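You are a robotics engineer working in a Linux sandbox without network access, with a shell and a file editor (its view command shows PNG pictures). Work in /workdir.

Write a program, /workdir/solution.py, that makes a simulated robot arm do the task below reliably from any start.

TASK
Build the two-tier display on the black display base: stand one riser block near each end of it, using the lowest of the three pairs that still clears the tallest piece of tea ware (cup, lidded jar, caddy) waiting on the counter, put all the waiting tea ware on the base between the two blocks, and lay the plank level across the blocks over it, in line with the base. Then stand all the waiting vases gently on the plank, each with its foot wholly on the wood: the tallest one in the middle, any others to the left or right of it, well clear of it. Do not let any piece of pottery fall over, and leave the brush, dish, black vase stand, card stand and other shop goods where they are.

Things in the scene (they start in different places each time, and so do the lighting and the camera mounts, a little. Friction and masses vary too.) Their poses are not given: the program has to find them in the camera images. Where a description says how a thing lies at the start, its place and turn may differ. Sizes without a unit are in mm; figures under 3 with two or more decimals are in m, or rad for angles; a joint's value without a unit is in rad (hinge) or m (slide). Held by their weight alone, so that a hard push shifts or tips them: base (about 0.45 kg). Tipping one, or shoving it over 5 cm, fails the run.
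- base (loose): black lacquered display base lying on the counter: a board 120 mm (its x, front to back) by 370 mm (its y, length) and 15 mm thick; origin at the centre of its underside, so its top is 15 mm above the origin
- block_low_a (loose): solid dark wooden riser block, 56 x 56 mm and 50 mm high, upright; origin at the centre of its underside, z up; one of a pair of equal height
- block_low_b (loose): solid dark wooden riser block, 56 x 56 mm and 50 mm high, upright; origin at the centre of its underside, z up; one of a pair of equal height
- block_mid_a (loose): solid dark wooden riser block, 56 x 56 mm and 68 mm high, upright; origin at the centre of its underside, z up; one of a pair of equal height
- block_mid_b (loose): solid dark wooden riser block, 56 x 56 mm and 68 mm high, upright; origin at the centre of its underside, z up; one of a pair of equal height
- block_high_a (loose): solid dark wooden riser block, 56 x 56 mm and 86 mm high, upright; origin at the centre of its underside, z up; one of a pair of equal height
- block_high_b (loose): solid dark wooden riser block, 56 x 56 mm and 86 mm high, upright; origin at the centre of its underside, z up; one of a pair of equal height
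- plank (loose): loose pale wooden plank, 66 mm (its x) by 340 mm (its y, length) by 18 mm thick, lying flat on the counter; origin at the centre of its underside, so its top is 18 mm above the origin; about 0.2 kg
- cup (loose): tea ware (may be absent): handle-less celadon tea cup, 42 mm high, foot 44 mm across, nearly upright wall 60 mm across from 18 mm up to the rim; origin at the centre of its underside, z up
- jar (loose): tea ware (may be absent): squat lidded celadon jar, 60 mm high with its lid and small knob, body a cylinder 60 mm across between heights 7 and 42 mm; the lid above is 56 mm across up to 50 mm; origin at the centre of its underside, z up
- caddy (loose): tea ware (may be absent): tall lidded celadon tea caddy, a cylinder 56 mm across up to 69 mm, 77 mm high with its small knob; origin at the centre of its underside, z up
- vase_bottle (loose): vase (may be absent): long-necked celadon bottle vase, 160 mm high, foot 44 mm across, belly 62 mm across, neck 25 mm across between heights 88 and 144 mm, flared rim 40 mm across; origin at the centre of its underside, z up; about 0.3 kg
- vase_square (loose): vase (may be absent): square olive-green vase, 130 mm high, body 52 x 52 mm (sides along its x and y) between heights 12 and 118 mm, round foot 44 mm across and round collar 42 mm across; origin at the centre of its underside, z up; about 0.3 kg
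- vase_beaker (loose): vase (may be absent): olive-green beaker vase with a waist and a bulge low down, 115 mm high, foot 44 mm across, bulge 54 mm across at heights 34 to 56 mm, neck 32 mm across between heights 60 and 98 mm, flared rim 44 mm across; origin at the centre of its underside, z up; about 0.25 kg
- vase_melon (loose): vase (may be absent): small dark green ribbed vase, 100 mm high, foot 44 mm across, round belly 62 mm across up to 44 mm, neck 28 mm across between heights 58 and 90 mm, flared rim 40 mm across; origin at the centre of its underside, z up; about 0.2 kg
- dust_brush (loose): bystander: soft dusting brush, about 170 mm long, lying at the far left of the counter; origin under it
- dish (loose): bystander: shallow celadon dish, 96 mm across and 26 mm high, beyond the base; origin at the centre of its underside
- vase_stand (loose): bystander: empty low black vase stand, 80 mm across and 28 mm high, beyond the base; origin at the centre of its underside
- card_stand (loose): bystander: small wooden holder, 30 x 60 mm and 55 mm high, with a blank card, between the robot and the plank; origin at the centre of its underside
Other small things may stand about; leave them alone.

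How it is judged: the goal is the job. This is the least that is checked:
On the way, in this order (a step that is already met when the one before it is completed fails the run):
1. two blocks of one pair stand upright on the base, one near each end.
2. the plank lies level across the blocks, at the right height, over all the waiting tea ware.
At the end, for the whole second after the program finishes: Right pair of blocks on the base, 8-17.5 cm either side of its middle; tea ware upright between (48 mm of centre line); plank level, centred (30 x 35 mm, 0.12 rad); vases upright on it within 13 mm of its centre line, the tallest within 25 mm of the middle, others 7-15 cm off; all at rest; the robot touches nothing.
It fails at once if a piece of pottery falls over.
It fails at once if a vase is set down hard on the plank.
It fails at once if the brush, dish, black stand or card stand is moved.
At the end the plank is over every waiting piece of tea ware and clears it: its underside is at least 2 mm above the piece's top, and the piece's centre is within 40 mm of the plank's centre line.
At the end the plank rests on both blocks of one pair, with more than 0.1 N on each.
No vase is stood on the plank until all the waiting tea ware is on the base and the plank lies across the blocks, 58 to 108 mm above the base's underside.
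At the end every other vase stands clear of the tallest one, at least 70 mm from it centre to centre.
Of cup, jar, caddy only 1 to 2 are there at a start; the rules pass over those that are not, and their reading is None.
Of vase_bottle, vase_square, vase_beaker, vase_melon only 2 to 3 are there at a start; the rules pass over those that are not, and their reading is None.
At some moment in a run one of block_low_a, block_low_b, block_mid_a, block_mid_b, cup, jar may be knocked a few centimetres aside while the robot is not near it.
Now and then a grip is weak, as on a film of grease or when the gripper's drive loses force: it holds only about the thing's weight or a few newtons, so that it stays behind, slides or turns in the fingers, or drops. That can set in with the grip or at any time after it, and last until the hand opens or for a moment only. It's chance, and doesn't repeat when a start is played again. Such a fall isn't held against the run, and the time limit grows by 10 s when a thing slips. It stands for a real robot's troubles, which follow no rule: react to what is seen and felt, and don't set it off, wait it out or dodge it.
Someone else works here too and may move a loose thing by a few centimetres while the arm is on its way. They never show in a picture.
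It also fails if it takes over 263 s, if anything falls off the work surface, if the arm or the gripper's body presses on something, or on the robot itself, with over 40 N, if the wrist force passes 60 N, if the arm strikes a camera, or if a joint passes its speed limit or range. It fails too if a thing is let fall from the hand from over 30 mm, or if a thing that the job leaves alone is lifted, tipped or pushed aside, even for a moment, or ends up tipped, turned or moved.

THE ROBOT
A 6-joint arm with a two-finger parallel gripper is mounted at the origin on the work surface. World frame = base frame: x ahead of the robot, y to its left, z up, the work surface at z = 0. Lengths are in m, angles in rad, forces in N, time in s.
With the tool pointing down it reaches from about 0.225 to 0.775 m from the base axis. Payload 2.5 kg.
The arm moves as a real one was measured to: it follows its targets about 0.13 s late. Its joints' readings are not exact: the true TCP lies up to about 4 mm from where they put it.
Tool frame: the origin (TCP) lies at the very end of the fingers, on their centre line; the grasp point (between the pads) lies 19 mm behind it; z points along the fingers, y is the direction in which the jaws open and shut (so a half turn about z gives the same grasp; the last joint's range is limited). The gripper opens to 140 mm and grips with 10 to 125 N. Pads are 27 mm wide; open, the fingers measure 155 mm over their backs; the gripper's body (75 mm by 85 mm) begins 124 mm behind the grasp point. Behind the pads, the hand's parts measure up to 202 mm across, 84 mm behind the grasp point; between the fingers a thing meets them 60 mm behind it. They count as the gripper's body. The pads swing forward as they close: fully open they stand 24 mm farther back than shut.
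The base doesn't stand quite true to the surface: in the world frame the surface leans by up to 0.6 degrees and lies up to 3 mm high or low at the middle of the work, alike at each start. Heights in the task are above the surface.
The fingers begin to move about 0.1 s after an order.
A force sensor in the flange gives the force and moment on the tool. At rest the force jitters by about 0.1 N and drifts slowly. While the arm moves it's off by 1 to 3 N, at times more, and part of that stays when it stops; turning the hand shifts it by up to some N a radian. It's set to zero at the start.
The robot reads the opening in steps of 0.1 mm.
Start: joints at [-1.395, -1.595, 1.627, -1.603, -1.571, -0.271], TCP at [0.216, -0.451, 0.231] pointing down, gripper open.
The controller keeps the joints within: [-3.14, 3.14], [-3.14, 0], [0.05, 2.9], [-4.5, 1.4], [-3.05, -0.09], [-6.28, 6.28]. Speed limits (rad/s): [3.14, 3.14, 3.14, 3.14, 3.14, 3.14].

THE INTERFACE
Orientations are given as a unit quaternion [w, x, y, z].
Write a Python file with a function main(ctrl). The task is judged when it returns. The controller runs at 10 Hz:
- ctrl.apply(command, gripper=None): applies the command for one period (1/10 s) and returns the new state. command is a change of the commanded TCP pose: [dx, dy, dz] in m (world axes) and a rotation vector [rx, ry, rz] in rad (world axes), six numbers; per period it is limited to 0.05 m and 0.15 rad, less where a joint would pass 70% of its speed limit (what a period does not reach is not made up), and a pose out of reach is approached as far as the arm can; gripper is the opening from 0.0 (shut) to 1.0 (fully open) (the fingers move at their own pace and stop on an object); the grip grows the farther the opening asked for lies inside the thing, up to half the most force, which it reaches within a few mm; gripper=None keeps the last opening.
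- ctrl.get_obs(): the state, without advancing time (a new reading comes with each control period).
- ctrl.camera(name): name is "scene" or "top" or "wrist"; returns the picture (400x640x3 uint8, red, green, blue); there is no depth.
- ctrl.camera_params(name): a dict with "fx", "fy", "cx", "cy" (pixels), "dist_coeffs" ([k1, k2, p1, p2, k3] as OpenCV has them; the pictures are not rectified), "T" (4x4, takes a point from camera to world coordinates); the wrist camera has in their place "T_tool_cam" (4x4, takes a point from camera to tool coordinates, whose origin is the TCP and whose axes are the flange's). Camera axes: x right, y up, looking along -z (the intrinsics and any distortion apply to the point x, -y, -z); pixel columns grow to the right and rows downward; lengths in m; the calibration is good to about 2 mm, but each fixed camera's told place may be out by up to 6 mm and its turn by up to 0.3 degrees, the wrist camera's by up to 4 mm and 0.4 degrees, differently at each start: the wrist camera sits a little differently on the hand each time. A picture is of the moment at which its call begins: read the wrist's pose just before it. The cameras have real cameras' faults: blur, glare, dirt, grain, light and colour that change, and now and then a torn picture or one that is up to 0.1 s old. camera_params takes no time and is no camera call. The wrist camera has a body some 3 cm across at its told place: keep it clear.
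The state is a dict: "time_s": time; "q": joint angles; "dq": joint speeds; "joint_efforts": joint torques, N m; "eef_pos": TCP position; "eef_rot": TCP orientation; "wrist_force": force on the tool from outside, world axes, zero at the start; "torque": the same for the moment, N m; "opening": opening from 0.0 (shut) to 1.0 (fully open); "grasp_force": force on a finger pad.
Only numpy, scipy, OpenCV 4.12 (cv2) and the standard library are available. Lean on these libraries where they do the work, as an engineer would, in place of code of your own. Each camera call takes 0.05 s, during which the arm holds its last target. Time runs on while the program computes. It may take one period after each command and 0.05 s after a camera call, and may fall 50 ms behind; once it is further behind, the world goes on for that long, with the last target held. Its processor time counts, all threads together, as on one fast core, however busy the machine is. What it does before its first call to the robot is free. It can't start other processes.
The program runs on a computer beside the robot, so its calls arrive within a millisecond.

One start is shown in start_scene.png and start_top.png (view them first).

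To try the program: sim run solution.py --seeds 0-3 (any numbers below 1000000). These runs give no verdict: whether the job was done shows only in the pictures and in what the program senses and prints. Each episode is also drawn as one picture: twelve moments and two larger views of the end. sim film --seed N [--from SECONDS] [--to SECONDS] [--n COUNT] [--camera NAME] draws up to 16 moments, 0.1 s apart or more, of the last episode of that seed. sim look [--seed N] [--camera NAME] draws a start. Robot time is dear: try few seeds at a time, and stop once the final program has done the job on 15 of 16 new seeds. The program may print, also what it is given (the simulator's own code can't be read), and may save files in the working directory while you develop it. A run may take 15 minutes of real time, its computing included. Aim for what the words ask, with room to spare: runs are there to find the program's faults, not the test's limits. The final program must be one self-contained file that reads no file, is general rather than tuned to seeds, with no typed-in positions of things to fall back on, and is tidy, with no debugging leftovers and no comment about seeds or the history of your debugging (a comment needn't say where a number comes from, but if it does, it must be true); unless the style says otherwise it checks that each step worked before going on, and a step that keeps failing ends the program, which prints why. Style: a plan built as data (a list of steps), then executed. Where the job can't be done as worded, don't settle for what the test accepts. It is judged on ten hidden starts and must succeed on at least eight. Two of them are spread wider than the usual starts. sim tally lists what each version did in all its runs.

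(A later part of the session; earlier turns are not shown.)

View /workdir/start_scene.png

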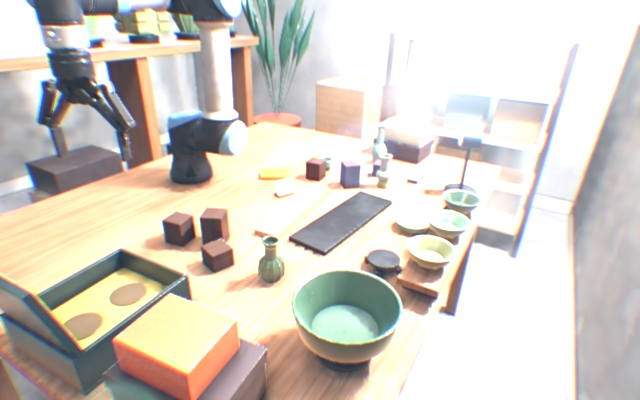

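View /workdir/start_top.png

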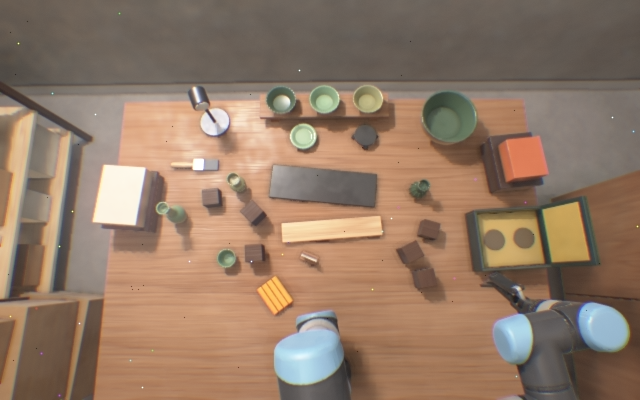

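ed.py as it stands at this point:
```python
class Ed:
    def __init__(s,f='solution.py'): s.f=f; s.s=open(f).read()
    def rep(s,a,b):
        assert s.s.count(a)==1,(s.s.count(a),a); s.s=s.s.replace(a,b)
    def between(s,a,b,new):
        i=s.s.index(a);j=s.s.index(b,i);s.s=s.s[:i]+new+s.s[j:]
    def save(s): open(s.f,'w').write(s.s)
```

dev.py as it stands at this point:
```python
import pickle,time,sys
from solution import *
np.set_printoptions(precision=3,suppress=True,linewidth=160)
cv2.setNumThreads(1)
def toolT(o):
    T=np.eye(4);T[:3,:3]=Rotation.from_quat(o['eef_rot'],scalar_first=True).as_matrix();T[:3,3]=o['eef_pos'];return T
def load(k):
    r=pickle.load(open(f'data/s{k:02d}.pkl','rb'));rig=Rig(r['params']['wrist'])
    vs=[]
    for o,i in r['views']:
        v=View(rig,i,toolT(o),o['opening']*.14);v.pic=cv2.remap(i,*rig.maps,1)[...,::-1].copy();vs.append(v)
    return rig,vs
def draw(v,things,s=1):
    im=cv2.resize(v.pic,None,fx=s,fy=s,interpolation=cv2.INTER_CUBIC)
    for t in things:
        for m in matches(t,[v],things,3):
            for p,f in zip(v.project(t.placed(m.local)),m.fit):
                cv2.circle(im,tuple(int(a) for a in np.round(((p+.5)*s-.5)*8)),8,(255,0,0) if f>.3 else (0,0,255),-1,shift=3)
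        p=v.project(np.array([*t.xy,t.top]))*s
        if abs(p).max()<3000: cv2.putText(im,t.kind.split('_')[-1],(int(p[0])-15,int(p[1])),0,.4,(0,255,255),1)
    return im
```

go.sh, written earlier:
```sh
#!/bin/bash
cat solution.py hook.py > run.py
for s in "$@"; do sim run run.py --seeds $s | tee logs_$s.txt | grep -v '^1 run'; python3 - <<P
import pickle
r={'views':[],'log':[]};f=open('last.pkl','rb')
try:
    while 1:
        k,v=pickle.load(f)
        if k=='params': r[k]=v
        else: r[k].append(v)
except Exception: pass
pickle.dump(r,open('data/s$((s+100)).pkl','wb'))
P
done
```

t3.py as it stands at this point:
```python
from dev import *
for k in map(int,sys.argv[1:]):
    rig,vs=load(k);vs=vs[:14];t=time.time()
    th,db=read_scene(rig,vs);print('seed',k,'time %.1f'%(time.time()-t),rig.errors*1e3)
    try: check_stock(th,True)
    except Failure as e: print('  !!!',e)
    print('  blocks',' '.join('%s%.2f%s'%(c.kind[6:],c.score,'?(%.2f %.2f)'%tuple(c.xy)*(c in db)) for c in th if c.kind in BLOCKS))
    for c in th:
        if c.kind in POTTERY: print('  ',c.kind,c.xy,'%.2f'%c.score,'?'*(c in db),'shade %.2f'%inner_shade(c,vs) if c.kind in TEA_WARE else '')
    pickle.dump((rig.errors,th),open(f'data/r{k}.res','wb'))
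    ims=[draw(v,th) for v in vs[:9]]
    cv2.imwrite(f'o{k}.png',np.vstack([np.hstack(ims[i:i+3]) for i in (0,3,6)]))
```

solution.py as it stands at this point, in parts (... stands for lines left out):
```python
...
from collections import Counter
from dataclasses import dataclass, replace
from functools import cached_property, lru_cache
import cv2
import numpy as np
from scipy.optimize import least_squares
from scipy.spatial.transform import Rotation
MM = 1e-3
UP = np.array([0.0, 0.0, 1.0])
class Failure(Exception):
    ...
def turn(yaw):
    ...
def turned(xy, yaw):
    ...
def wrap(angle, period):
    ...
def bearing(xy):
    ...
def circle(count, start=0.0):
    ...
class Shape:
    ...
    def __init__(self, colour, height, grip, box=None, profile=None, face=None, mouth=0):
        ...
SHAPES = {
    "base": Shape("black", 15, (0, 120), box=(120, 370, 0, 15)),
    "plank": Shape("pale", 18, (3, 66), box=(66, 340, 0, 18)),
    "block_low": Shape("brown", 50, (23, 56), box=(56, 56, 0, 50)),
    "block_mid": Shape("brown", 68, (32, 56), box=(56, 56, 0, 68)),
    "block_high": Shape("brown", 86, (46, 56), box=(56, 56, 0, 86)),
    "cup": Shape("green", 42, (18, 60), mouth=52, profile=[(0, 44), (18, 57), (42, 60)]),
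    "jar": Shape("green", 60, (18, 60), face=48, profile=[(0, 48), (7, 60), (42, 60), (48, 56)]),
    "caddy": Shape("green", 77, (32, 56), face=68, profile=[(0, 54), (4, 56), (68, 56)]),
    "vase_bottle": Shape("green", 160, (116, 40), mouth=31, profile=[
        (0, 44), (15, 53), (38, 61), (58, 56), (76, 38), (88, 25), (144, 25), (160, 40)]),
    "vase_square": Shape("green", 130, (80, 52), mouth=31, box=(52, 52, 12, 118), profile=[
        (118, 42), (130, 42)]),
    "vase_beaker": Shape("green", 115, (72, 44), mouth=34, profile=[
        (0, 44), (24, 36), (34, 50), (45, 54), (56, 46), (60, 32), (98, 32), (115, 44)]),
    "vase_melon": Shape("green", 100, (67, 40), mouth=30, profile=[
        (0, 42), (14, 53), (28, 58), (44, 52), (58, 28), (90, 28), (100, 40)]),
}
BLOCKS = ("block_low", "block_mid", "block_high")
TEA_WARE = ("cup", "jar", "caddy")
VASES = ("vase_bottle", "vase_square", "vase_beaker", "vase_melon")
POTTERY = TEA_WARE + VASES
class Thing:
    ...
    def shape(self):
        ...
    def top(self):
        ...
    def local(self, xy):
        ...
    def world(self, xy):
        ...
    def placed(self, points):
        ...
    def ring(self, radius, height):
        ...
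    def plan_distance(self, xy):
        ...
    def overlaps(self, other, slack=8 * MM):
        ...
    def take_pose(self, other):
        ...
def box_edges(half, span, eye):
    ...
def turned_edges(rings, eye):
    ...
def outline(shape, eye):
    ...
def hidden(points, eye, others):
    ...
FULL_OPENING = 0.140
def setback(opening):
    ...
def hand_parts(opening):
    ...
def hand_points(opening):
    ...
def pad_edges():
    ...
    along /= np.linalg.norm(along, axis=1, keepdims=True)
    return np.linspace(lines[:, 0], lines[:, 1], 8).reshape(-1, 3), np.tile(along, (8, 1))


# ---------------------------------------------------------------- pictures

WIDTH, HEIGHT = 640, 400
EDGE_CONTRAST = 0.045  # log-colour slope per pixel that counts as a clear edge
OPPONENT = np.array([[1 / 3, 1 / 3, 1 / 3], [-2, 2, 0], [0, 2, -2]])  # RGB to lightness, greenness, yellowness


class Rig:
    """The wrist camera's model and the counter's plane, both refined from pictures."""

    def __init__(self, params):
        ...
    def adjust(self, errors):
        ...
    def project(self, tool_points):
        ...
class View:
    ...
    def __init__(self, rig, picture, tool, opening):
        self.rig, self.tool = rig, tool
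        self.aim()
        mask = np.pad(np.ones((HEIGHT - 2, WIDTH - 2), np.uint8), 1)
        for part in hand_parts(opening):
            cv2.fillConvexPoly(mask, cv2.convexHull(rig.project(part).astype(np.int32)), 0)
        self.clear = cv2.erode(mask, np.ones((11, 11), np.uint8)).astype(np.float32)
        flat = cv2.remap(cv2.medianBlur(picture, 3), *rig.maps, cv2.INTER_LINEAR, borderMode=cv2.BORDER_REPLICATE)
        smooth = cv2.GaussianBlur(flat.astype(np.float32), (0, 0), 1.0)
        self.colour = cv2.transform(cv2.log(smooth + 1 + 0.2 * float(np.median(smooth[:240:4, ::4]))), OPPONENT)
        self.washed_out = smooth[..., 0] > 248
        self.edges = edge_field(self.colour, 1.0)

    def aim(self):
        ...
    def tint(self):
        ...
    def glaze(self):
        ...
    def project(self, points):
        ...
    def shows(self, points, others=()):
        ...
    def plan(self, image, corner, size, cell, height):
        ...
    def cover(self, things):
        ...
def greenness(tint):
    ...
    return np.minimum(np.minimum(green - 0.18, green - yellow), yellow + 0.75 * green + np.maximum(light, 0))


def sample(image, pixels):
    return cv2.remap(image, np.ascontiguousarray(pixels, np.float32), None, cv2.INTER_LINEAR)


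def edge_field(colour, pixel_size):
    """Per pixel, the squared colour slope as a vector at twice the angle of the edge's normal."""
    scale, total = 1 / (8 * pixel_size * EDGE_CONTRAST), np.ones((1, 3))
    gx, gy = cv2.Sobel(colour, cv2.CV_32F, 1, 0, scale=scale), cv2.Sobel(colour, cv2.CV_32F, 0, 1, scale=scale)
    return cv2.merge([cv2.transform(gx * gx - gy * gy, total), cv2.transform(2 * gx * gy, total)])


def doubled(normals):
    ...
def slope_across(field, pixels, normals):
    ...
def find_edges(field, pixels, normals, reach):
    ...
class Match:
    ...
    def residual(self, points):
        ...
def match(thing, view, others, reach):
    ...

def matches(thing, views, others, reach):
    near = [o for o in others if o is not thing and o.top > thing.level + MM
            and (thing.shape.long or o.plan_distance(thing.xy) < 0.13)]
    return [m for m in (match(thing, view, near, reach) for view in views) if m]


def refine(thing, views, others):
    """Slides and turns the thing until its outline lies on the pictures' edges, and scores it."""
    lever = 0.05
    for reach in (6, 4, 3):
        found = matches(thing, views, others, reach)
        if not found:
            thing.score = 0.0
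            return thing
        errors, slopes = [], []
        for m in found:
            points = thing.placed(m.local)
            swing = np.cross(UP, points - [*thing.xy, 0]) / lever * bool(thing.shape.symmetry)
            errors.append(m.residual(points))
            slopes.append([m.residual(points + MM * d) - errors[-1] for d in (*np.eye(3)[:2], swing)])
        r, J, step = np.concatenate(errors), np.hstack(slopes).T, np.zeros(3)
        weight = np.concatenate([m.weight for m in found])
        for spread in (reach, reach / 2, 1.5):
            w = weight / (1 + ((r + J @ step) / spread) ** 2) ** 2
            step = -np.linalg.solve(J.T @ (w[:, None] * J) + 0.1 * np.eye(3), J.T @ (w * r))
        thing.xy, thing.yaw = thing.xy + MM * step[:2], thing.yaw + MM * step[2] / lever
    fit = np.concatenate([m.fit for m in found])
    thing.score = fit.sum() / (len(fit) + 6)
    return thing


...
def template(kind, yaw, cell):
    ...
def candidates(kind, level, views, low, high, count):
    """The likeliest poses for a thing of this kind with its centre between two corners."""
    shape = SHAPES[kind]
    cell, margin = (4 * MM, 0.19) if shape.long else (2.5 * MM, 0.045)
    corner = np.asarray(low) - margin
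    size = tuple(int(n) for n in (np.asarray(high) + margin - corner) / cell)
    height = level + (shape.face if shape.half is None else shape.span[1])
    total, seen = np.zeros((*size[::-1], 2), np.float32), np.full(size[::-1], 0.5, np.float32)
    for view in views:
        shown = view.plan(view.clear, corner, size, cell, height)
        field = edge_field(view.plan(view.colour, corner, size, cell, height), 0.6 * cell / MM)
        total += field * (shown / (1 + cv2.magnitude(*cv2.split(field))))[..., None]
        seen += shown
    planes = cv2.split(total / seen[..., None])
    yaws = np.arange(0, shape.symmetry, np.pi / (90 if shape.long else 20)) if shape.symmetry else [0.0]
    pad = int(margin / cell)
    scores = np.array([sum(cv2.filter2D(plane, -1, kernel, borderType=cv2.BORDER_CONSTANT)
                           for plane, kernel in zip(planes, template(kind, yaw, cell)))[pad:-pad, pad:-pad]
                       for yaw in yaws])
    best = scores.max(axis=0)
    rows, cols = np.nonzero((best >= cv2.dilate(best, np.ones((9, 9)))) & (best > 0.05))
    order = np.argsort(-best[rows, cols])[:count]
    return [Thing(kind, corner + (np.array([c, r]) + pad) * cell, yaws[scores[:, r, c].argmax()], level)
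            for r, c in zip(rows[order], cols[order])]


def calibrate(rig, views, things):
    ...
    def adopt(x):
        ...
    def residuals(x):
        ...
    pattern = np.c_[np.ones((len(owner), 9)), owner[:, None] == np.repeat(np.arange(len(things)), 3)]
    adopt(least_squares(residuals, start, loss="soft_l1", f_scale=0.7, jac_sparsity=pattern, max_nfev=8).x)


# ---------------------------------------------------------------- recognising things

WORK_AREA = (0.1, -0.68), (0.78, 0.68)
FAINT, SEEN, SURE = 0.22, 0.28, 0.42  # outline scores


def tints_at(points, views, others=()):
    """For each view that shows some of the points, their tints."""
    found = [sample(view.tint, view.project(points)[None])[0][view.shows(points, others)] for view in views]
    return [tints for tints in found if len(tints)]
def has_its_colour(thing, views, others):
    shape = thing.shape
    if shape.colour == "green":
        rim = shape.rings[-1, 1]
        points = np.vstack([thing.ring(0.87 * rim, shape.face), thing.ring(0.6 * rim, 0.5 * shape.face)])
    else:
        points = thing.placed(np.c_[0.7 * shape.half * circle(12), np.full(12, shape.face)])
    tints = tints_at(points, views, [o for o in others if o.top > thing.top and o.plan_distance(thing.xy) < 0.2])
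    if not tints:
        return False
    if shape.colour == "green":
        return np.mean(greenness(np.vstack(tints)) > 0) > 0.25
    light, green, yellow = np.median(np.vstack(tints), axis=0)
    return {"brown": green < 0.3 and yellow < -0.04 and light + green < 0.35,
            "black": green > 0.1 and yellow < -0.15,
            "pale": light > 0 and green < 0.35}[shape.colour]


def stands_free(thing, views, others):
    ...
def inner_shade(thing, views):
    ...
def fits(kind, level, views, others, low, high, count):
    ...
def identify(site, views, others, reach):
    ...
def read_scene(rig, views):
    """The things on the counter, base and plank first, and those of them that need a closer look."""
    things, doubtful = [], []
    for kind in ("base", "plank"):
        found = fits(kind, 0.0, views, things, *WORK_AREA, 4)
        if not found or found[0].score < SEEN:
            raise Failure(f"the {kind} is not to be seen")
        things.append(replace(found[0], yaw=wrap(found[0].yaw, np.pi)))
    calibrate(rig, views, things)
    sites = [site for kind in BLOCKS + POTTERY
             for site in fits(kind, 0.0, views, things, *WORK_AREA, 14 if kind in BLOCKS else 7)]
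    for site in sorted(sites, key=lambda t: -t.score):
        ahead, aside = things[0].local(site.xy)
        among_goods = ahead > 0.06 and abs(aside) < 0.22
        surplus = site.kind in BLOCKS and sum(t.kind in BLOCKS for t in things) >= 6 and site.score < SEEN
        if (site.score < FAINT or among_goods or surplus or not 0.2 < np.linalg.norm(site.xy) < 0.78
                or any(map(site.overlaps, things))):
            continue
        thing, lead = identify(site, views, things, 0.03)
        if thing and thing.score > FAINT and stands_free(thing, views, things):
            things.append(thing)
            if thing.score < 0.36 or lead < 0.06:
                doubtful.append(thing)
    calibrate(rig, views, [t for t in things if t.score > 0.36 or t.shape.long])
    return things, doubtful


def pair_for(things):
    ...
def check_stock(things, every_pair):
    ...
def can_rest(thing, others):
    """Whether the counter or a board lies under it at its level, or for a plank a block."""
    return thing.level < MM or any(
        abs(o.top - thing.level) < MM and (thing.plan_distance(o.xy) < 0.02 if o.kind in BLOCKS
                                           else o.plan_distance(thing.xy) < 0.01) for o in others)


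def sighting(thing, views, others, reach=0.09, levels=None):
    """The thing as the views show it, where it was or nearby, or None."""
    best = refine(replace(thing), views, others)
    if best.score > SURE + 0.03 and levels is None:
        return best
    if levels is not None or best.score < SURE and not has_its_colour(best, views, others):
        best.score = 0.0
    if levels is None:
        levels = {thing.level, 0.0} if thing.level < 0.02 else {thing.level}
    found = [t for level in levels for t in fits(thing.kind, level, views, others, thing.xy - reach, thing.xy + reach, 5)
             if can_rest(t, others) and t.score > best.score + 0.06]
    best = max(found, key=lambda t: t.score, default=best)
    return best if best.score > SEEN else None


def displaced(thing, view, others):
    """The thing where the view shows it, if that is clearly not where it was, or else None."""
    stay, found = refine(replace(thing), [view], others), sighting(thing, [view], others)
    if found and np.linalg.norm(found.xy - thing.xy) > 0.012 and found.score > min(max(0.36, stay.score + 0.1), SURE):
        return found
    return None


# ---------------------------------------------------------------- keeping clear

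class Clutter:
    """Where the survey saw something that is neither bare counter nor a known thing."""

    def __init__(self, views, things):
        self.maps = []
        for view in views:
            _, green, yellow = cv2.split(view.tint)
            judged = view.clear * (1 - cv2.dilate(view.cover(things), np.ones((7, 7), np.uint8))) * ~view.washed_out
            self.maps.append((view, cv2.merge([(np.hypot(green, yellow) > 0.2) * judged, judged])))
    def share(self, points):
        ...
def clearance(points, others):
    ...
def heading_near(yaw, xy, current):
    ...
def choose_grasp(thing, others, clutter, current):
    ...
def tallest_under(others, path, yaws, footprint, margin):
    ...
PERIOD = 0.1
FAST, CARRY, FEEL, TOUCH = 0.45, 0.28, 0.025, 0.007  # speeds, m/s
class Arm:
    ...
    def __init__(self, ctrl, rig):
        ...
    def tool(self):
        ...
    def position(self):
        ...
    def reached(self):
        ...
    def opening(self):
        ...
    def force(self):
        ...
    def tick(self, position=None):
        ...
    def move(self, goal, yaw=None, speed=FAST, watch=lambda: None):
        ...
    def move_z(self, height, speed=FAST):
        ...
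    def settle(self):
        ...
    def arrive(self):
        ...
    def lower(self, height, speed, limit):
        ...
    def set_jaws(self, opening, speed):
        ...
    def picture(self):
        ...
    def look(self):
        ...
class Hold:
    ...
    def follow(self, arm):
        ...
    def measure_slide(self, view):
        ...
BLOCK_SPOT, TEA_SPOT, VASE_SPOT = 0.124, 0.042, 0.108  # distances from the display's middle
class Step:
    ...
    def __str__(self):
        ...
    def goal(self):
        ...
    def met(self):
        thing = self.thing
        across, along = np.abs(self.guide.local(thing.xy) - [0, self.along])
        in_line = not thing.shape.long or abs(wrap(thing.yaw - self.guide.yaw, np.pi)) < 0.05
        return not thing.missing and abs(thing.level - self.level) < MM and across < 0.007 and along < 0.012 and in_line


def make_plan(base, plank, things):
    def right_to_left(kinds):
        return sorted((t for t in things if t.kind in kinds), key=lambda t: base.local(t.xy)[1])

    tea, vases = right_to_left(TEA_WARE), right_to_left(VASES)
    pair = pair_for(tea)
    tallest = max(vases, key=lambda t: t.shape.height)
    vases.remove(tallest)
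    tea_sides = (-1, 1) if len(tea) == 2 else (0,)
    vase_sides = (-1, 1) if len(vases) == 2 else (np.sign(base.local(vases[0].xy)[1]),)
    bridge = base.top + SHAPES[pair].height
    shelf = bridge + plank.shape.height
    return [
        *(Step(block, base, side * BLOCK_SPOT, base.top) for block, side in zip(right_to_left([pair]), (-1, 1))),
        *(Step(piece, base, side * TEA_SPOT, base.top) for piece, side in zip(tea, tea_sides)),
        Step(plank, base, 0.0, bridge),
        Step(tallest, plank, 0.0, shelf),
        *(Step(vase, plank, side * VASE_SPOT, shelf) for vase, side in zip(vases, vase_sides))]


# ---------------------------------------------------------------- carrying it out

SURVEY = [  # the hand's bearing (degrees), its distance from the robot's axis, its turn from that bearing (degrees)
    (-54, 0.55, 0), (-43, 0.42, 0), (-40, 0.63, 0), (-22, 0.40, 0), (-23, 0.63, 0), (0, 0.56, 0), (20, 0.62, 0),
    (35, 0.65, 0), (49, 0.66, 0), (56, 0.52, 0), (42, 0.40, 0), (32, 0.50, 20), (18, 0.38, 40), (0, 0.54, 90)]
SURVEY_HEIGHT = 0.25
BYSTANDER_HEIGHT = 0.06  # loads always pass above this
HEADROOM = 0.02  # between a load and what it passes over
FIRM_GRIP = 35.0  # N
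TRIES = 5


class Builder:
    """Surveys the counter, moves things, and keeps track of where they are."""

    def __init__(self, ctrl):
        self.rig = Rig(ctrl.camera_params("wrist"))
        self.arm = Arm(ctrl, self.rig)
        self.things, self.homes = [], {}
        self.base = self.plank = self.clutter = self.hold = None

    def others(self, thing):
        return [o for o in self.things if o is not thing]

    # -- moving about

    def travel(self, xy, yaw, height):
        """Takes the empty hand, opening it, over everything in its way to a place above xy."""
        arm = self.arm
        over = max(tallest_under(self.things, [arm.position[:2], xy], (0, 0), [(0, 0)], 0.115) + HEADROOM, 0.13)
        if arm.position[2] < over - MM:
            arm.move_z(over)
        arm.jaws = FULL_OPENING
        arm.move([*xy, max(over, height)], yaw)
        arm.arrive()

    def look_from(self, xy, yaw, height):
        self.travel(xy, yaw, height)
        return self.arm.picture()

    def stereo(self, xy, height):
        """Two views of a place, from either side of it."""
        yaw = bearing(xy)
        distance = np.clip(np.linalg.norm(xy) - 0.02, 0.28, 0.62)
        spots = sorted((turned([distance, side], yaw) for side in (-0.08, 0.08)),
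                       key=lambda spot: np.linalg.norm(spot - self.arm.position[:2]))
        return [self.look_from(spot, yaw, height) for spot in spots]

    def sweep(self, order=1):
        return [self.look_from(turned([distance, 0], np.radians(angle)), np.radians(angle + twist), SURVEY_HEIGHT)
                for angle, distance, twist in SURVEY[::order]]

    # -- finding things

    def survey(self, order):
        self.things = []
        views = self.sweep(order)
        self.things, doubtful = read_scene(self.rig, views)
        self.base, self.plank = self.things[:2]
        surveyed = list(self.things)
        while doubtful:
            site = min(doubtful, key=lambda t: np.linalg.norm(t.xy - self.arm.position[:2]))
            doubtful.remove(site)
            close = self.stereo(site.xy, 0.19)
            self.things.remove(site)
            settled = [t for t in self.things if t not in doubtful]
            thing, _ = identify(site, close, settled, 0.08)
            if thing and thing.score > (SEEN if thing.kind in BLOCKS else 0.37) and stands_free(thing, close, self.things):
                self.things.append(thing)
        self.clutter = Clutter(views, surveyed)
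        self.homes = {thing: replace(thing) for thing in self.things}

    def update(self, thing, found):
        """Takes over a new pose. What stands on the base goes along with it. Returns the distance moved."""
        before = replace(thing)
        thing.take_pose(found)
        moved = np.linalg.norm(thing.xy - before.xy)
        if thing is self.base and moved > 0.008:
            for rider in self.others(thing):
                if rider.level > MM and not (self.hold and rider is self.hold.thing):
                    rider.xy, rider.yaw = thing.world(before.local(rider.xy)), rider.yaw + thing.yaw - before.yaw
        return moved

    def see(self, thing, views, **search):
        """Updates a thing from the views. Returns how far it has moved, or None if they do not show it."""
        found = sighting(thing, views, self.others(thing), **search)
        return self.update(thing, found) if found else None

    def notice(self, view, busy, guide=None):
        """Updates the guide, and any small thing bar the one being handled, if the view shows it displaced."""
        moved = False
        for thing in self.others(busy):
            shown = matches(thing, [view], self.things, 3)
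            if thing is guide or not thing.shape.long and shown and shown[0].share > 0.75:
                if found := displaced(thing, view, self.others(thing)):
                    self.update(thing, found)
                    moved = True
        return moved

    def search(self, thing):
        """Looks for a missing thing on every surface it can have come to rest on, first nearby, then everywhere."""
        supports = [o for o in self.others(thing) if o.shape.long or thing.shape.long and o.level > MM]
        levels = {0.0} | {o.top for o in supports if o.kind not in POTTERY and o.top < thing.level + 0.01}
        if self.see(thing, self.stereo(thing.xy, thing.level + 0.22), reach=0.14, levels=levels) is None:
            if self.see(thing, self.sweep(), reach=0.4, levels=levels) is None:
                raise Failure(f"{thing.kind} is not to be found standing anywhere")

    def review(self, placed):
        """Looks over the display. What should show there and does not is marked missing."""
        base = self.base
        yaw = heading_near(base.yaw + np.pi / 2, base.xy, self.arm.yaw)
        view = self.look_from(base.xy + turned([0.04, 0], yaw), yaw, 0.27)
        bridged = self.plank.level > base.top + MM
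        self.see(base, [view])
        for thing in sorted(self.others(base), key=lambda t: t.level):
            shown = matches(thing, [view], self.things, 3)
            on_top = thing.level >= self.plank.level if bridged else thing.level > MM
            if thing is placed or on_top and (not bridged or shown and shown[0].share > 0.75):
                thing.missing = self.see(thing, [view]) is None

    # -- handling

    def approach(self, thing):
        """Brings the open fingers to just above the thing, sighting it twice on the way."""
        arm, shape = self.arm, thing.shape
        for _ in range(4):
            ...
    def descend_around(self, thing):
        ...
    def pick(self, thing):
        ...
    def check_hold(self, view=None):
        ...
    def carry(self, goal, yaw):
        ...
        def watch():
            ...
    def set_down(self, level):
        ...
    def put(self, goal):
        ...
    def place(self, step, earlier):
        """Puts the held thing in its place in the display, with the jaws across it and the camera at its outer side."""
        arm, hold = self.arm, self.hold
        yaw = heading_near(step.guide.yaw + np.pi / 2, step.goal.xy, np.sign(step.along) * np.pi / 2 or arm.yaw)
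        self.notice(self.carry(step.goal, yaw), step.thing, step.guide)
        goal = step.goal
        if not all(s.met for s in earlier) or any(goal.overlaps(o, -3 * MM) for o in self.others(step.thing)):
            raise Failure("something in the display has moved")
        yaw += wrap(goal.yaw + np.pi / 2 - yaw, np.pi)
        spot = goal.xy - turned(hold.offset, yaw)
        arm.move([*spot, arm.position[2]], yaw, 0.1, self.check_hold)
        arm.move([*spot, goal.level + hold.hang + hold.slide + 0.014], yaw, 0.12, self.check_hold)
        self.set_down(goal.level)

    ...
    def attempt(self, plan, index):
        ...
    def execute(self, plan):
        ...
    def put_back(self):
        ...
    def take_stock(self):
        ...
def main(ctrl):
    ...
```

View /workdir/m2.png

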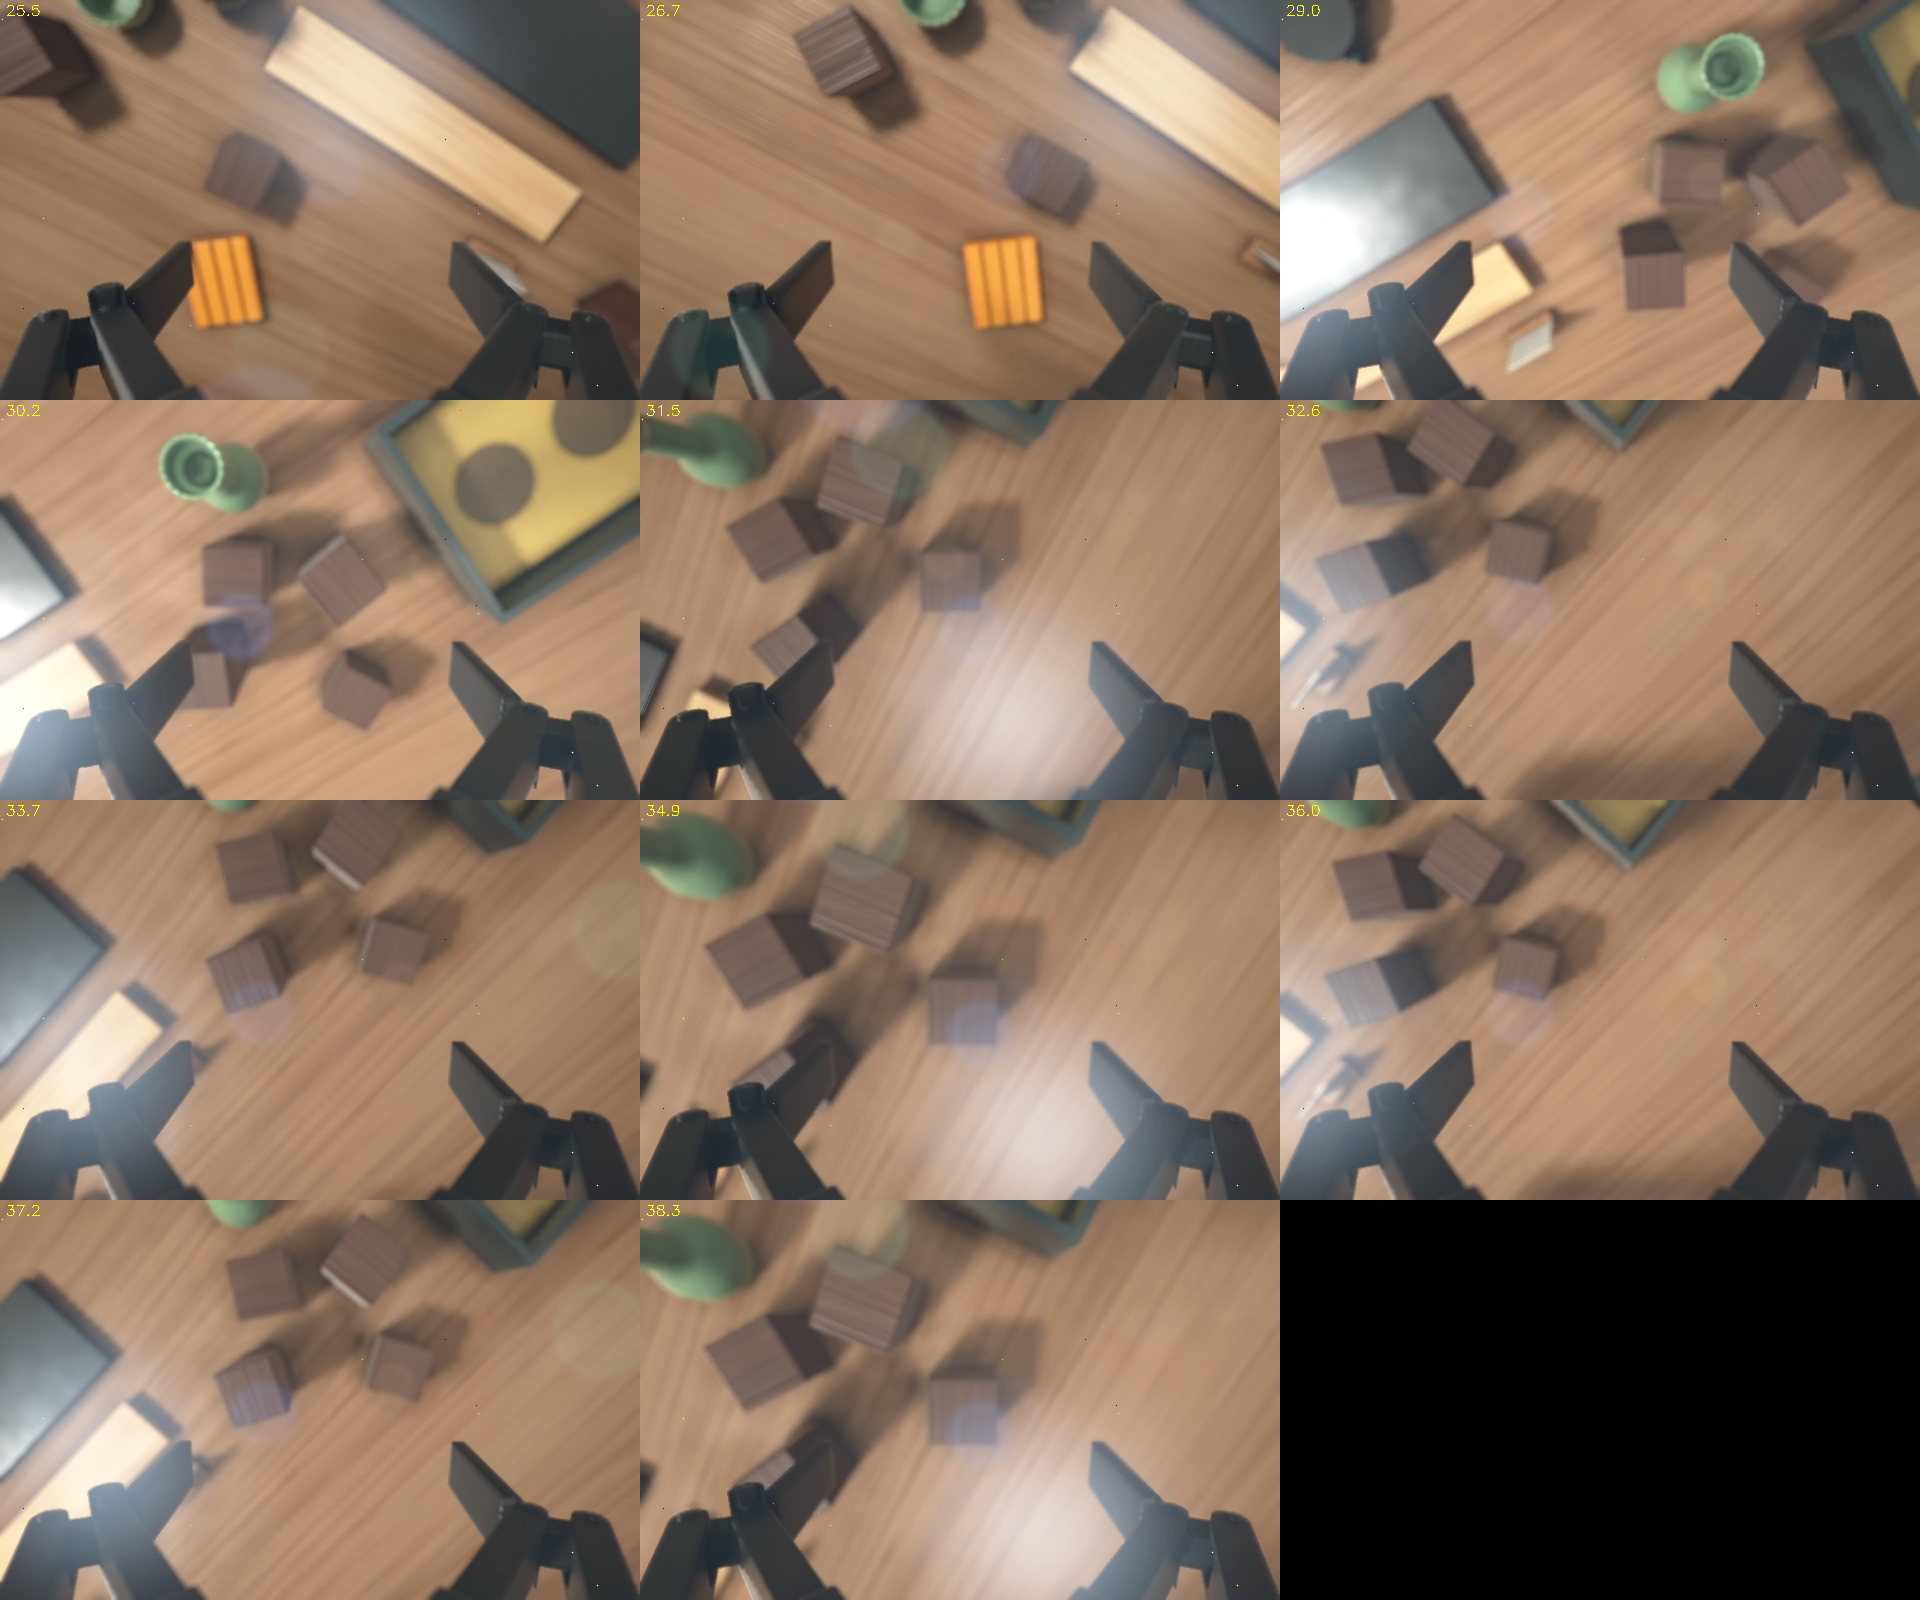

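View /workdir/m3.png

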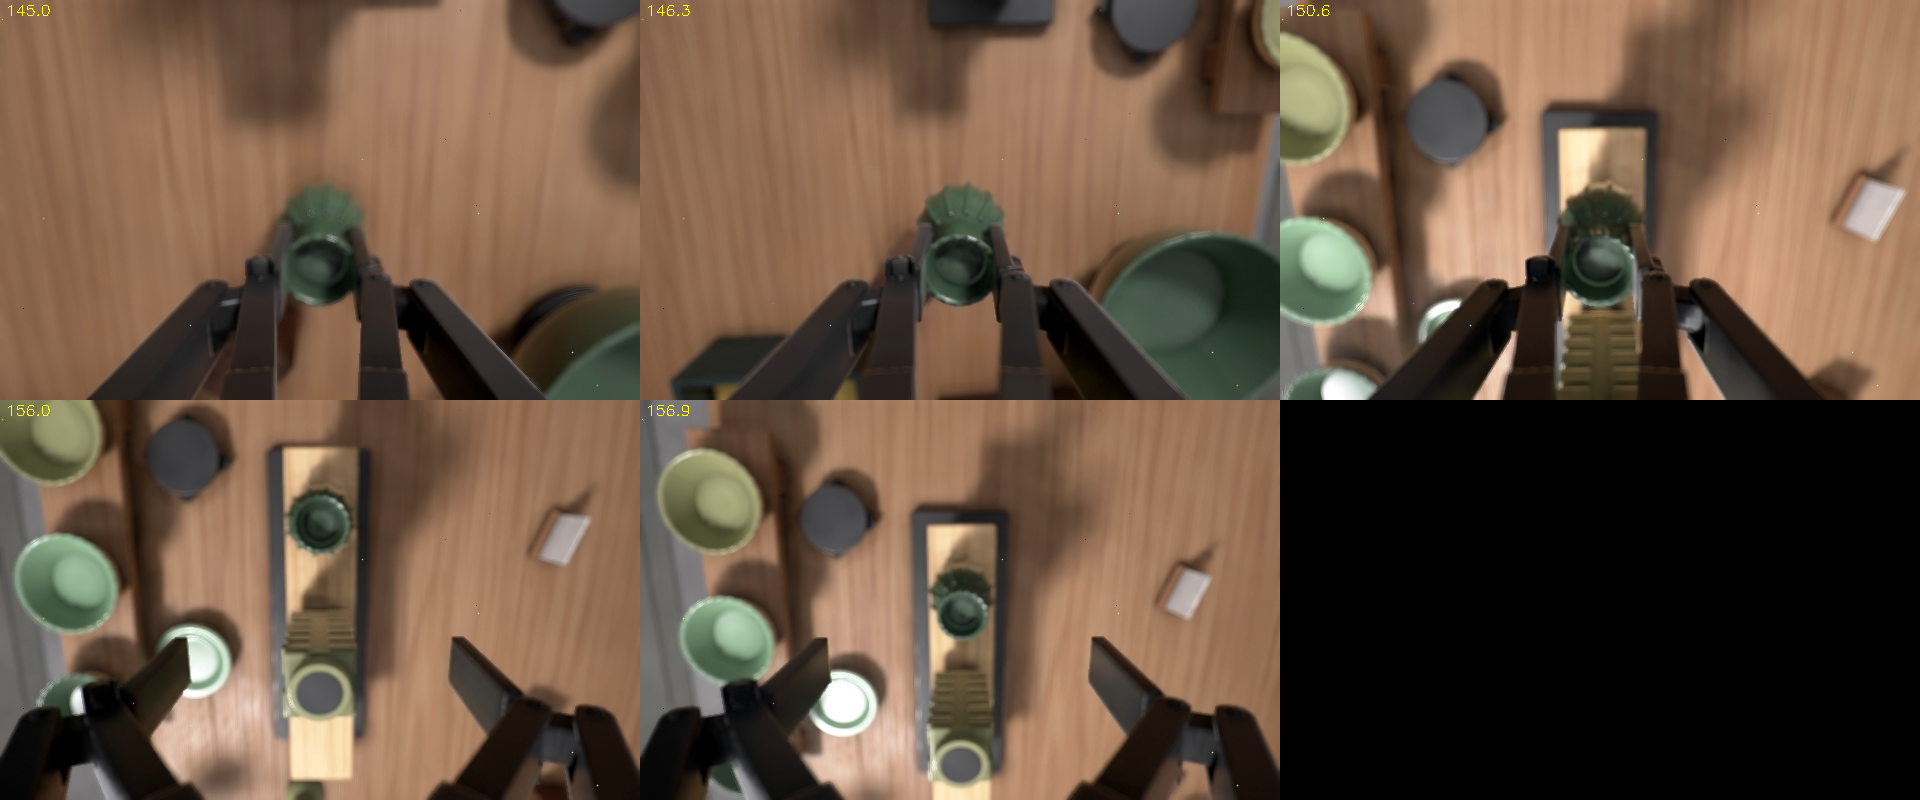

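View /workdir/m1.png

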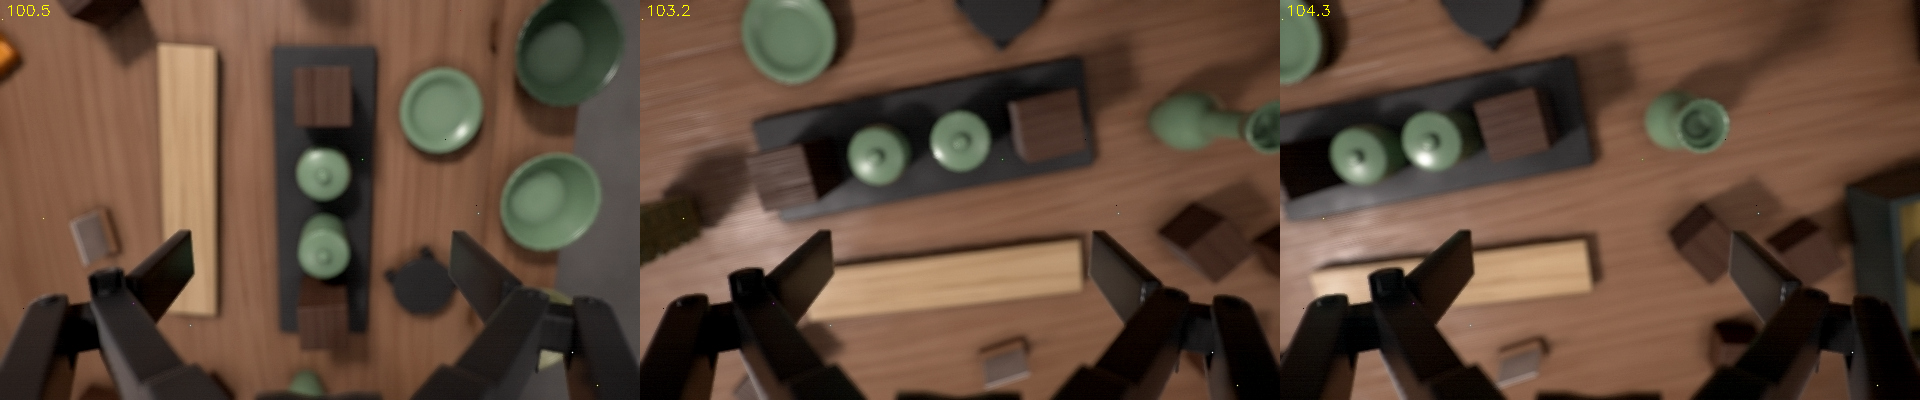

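```bash
cd /workdir; python3 - <<'E'
from ed import Ed
e=Ed()
e.rep("        self.edges = edge_field(self.colour, 1.0)\n",'''        # Edges are measured against the picture's own grain, so that haze and blur do not hide them.
        field = edge_field(self.colour, 1.0)
        grain = np.sqrt(np.median(np.linalg.norm(field[:240:3, ::3], axis=-1)))
        self.contrast = float(np.clip(GRAIN_TO_EDGE * grain, *EDGE_CONTRAST))
        self.edges = field / self.contrast ** 2
''')
e.rep("EDGE_CONTRAST = 0.045  # log-colour slope per pixel that counts as a clear edge\n","GRAIN_TO_EDGE = 4.0  # a clear edge is this many times as steep as a picture's grain\nEDGE_CONTRAST = 0.025, 0.05  # but within these bounds, in log colour per pixel\n")
e.rep('''def edge_field(colour, pixel_size):
    """Per pixel, the squared colour slope as''','''def edge_field(colour, unit):
    """Per pixel, the square of the colour slope in this unit, as''')
e.rep("1 / (8 * pixel_size * EDGE_CONTRAST)","1 / (8 * unit)")
e.rep("0.6 * cell / MM)","0.6 * cell / MM * view.contrast)")
e.rep('green < 0.3 and yellow < -0.04 and light + green < 0.35','green < 0.36 and yellow < -0.04 and light + green < 0.42')
e.save()
E
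cat > t7.py <<'E'
from dev import *
import solution as S
from multiprocessing import Pool
def f(a):
    k,cfg=a;S.GRAIN_TO_EDGE,S.EDGE_CONTRAST=cfg
    rig,vs=load(k);vs=vs[:10];e,th=pickle.load(open(f'data/r{k}.res','rb'));rig.adjust(e);[v.aim() for v in vs]
    out=[]
    for t in th[2:]:
        if t.score<.3: continue
        o=[x for x in th if x is not t]
        for v in vs:
            m=matches(t,[v],o,3)
            if not m or m[0].share<.85: continue
            tr=refine(replace(t),[v],o)
            fs=[c.score for c in fits(t.kind,0,[v],o,t.xy-.09,t.xy+.09,5) if np.linalg.norm(c.xy-t.xy)>.012]
            out.append((t.kind in BLOCKS,tr.score,max(fs,default=0),np.linalg.norm(tr.xy-t.xy)*1e3,has_its_colour(tr,[v],o)))
    return np.median([v.contrast for v in vs]),np.array(out)
with Pool(4) as p:
  for cfg in [(4,(.045,.045)),(4,(.025,.05)),(3,(.02,.04)),(5,(.03,.06))]:
    r=p.map(f,[(k,cfg) for k in range(12)]);print(cfg,np.array([x[0] for x in r]));print('  med block',np.array([np.median(x[1][x[1][:,0]==1,1]) for x in r]))
    A=np.vstack([x[1] for x in r])
    for b in (1,0):
        a=A[A[:,0]==b];print('  ',b,len(a),'true',np.percentile(a[:,1],[1,5,25,50]),'false',np.percentile(a[:,2],[50,90,99,100]),'gap',np.percentile(a[:,1]-a[:,2],[1,5,50]),'err',np.percentile(a[:,3],[50,95,100]),'col',a[:,4].mean())
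E
export OMP_NUM_THREADS=1 OPENBLAS_NUM_THREADS=1; python3 t7.py
```

```text
(4, (0.045, 0.045)) [0.045 0.045 0.045 0.045 0.045 0.045 0.045 0.045 0.045 0.045 0.045 0.045]
  med block [0.482 0.544 0.391 0.481 0.488 0.527 0.415 0.448 0.524 0.503 0.45  0.495]
   1 201 true [0.282 0.345 0.429 0.488] false [0.173 0.298 0.352 0.46 ] gap [0.009 0.135 0.321] err [0.683 2.055 7.464] col 0.9751243781094527
   0 116 true [0.332 0.394 0.478 0.542] false [0.139 0.252 0.363 0.375] gap [0.098 0.148 0.418] err [0.626 1.843 2.239] col 0.9913793103448276
(4, (0.025, 0.05)) [0.036 0.043 0.028 0.036 0.035 0.043 0.05  0.036 0.034 0.03  0.032 0.041]
  med block [0.547 0.553 0.501 0.529 0.536 0.538 0.4   0.502 0.584 0.607 0.541 0.528]
   1 201 true [0.281 0.353 0.471 0.537] false [0.181 0.333 0.397 0.504] gap [0.008 0.165 0.358] err [0.685 1.992 7.423] col 0.9751243781094527
   0 116 true [0.341 0.411 0.498 0.554] false [0.172 0.287 0.41  0.444] gap [0.092 0.131 0.438] err [0.647 1.751 2.119] col 0.9913793103448276
(3, (0.02, 0.04)) [0.027 0.032 0.021 0.027 0.026 0.032 0.04  0.027 0.026 0.023 0.024 0.031]
  med block [0.601 0.617 0.55  0.59  0.58  0.576 0.457 0.547 0.629 0.648 0.606 0.582]
   1 201 true [0.344 0.416 0.535 0.587] false [0.208 0.368 0.399 0.551] gap [0.008 0.172 0.384] err [0.685 2.017 7.648] col 0.9751243781094527
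   0 116 true [0.358 0.426 0.513 0.591] false [0.198 0.335 0.431 0.462] gap [0.065 0.122 0.424] err [0.616 1.805 2.127] col 0.9913793103448276
(5, (0.03, 0.06)) [0.045 0.054 0.035 0.045 0.044 0.053 0.06  0.045 0.043 0.038 0.04  0.052]
  med block [0.49  0.493 0.459 0.479 0.486 0.499 0.351 0.446 0.538 0.569 0.488 0.475]
   1 201 true [0.25  0.308 0.426 0.483] false [0.175 0.304 0.354 0.458] gap [-0.022  0.134  0.318] err [0.668 2.    7.462] col 0.9751243781094527
   0 116 true [0.327 0.396 0.479 0.525] false [0.155 0.259 0.387 0.419] gap [0.109 0.145 0.415] err [0.64  1.843 2.246] col 0.9913793103448276
```

```bash
cd /workdir; python3 - <<'E'
from ed import Ed
e=Ed()
e.rep("GRAIN_TO_EDGE = 4.0","GRAIN_TO_EDGE = 4.2");e.rep("0.025, 0.05  #","0.025, 0.044  #")
e.rep("FAINT, SEEN, SURE = 0.22, 0.28, 0.42","FAINT, SEEN, LIKELY, SURE = 0.24, 0.30, 0.38, 0.46")
e.rep('''            if thing.score < 0.36 or lead''','''            if thing.score < LIKELY or lead''')
e.rep("if t.score > 0.36 or t.shape.long","if t.score > LIKELY or t.shape.long")
e.rep("(SEEN if thing.kind in BLOCKS else 0.37)","(SEEN if thing.kind in BLOCKS else LIKELY)")
e.between("def sighting(","# ---------------------------------------------------------------- keeping clear",'''def sighting(thing, views, others, reach=0.09, levels=None):
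    """The thing as the views show it, or None.

    Without levels to search it is expected where it was, and a faint fit at just that place will do.
    """
    stay, bar = None, SEEN
    if levels is None:
        levels = {thing.level, 0.0} if thing.level < 0.02 else {thing.level}
        stay = refine(replace(thing), views, others)
        if stay.score > SURE + 0.05:
            return stay
        bar = max(SEEN, stay.score + 0.06)
        if stay.score < (FAINT if np.linalg.norm(stay.xy - thing.xy) < 4 * MM else LIKELY):
            stay, bar = None, SEEN
    found = [t for level in levels for t in fits(thing.kind, level, views, others, thing.xy - reach, thing.xy + reach, 5)
             if t.score > bar and can_rest(t, others)]
    return max(found, key=lambda t: t.score, default=stay)


def displaced(thing, view, others):
    """The thing where the view shows it, if that is clearly not where it was, or else None."""
    stay, found = refine(replace(thing), [view], others), sighting(thing, [view], others)
    if (found and np.linalg.norm(found.xy - thing.xy) > 0.012 and found.score > np.clip(stay.score + 0.1, LIKELY, SURE)
            and (thing.shape.long or visible_share(found, view, others) > 0.5)):
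        return found
    return None


''')
e.rep('''def refine(thing''','''def visible_share(thing, view, others):
    return sum(m.share for m in matches(thing, [view], others, 3))


def refine(thing''')
e.rep('''        across, along = np.abs(self.guide.local(thing.xy) - [0, self.along])
''','''        leeway = (0.008 if thing.kind in VASES else 0.012), 0.016
        in_place = np.all(np.abs(self.guide.local(thing.xy) - [0, self.along]) < leeway)
''')
e.rep("and across < 0.007 and along < 0.012 and in_line","and in_place and in_line")
e.between("    def update(self","    def see(self",'''    def update(self, thing, found):
        """Takes over a new pose; what stands on a board goes along with it. Returns the distance moved."""
        before = replace(thing)
        thing.take_pose(found)
        for rider in self.others(thing):
            held = self.hold is not None and rider is self.hold.thing
            if thing.shape.long and not held and rider.level > before.top - MM and before.plan_distance(rider.xy) < 0:
                rider.xy, rider.yaw = thing.world(before.local(rider.xy)), rider.yaw + thing.yaw - before.yaw
        return np.linalg.norm(thing.xy - before.xy)

''')
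e.between("    def notice(","    def search(",'''    def notice(self, view, busy, also=()):
        """Updates the small things in plain view, and those named, if the view shows them displaced."""
        moved = False
        for thing in self.others(busy):
            if thing in also or not thing.shape.long and visible_share(thing, view, self.things) > 0.75:
                if found := displaced(thing, view, self.others(thing)):
                    self.update(thing, found)
                    moved = True
        return moved

''')
e.rep("step.thing, step.guide)","step.thing, [step.guide])")
e.between("        bridged = self.plank.level","    # -- handling",'''        self.see(base, [view])
        display = sorted((t for t in self.things if t.level > MM), key=lambda t: t.level)
        covered = [t for t in display if t.level < self.plank.level]
        for thing in display:
            expected = thing is placed or thing is self.plank or thing.kind not in VASES and thing not in covered
            if expected or thing not in covered and visible_share(thing, view, self.things) > 0.75:
                thing.missing = self.see(thing, [view]) is None and expected
        if placed is self.plank:
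            self.notice(view, placed, covered)

''')
e.save()
E
./go.sh 2 3 6 8
```

```text
seed 2: ran (131.97 s, 6.17 s of it while the program computed)
  peaks (forces smoothed over 0.04 s; joint_speed as a share of its limit): {'wrist_N': 18.3, 'joint_speed': 0.57}; upsets: ['block_low_a was moved 19 mm at 24.6 s', 'cup knocked at 51.5 s']
  printed:
    found: vase_bottle, cup, vase_melon
     17.9 s: block_low to -124 mm along the base
           see 25.4 block_low ('0.45', array([16.6, -9. ]), '0.01', 0.0)
     41.7 s: block_low to +124 mm along the base
           see 44.8 block_low ('0.34', array([0.1, 0.5]), '0.03', 0.0)
           slide 0.018000000000000002 False
           see 62.3 block_low ('0.67', array([-0.6,  5. ]), '-0.00', 0.015)
     62.3 s: cup to +0 mm along the base
           see 64.0 cup ('0.39', array([-24. ,  29.7]), '0.00', 0.0)
           touch 78.4 limit 2 at +9.1 tips 37.3
     81.3 s: plank to +0 mm along the base
           touch 88.0 limit 3 at +10.1 tips 4.1
     97.6 s: vase_bottle to +0 mm along the plank
    115.0 s: vase_melon to +108 mm along the plank
    the display is built
seed 2 drawn, picture: /workdir/pics/film_27_2.png
seed 3: ran (173.78 s, 7.23 s of it while the program computed)
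  peaks (forces smoothed over 0.04 s; joint_speed as a share of its limit): {'wrist_N': 19.84, 'joint_speed': 0.49}; upsets: ['block_low_a was moved 25 mm at 9.6 s', 'cup knocked at 36.3 s']
  printed:
    found: caddy, vase_square, vase_beaker, cup, vase_melon
     18.1 s: block_high to -124 mm along the base
     43.1 s: block_high to +124 mm along the base
           see 61.1 base ('0.75', array([-2. , -2.3]), '-0.00', 0.0)
           see 61.1 block_high ('0.63', array([0.7, 3.3]), '0.00', 0.015)
     61.1 s: cup to -42 mm along the base
           see 63.1 cup ('0.46', array([-21.7,  70.7]), '0.00', 0.0)
           see 80.8 cup ('0.50', array([-1.7, -2.7]), '0.00', 0.015)
     80.8 s: caddy to +42 mm along the base
           see 100.0 cup ('0.46', array([-3.7, -0.4]), '0.00', 0.015)
    100.0 s: plank to +0 mm along the base
           touch 106.8 limit 3 at +11.4 tips 5.4
    116.0 s: vase_square to +0 mm along the plank
    134.4 s: vase_melon to -108 mm along the plank
           see 153.4 plank ('0.54', array([-5.7, -2.5]), '-0.00', 0.101)
           see 153.4 vase_square ('0.63', array([3.7, 4.5]), '0.02', 0.119)
    153.4 s: vase_beaker to +108 mm along the plank
           see 172.2 base ('0.65', array([-3. ,  1.3]), '-0.00', 0.0)
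           see 172.2 plank ('0.56', array([ 6.5, -0.4]), '0.01', 0.101)
           see 172.2 vase_square ('0.63', array([-3.9, -4.1]), '-0.02', 0.119)
           see 172.2 vase_beaker ('0.54', array([-5.9, -0.4]), '3.11', 0.119)
    the display is built
seed 3 drawn, picture: /workdir/pics/film_28_3.png
seed 6: ran (149.96 s, 6.91 s of it while the program computed)
  peaks (forces smoothed over 0.04 s; joint_speed as a share of its limit): {'wrist_N': 12.23, 'joint_speed': 0.5}; upsets: ['block_low_a knocked at 19.1 s']
  printed:
    found: caddy, vase_beaker, vase_square, cup
     17.9 s: block_high to -124 mm along the base
           see 25.7 block_high ('0.31', array([-2.4, -2.5]), '-0.01', 0.0)
           see 27.2 block_high ('0.28', array([ 1. , -0.2]), '-0.02', 0.0)
     41.2 s: block_high to +124 mm along the base
           see 43.1 block_high ('0.31', array([0.6, 2.4]), '0.03', 0.0)
           see 44.6 block_high ('0.36', array([ 0. , -0.4]), '-0.00', 0.0)
           see 59.1 base ('0.63', array([-0.7, -3.5]), '0.00', 0.0)
           see 59.1 block_high ('0.46', array([-0.3,  5.7]), '-0.03', 0.015)
           see 59.1 block_high ('0.48', array([1.7, 2.6]), '0.04', 0.015)
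     59.1 s: cup to -42 mm along the base
     77.5 s: caddy to +42 mm along the base
     97.2 s: plank to +0 mm along the base
           touch 103.9 limit 3 at +11.1 tips 5.1
    113.2 s: vase_square to +0 mm along the plank
    132.0 s: vase_beaker to +108 mm along the plank
    the display is built
seed 6 drawn, picture: /workdir/pics/film_29_6.png
seed 8: ran (131.09 s, 6.94 s of it while the program computed)
  peaks (forces smoothed over 0.04 s; joint_speed as a share of its limit): {'wrist_N': 17.08, 'joint_speed': 0.45}; upsets: ['block_mid_b knocked at 15.1 s', 'block_low_a was moved 16 mm at 25.9 s']
  printed:
    found: vase_bottle, cup, vase_square
     17.9 s: block_low to -124 mm along the base
           see 27.5 block_low ('0.61', array([ 9.2, 12.4]), '-0.01', 0.0)
           noticed 27.5 block_mid 0.59 [ 6. 73.]
     42.2 s: block_low to +124 mm along the base
     60.3 s: cup to +0 mm along the base
     78.7 s: plank to +0 mm along the base
           touch 85.6 limit 3 at +10.6 tips 4.6
     95.1 s: vase_bottle to +0 mm along the plank
    111.2 s: vase_square to +108 mm along the plank
    the display is built
seed 8 drawn, picture: /workdir/pics/film_30_8.png
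```

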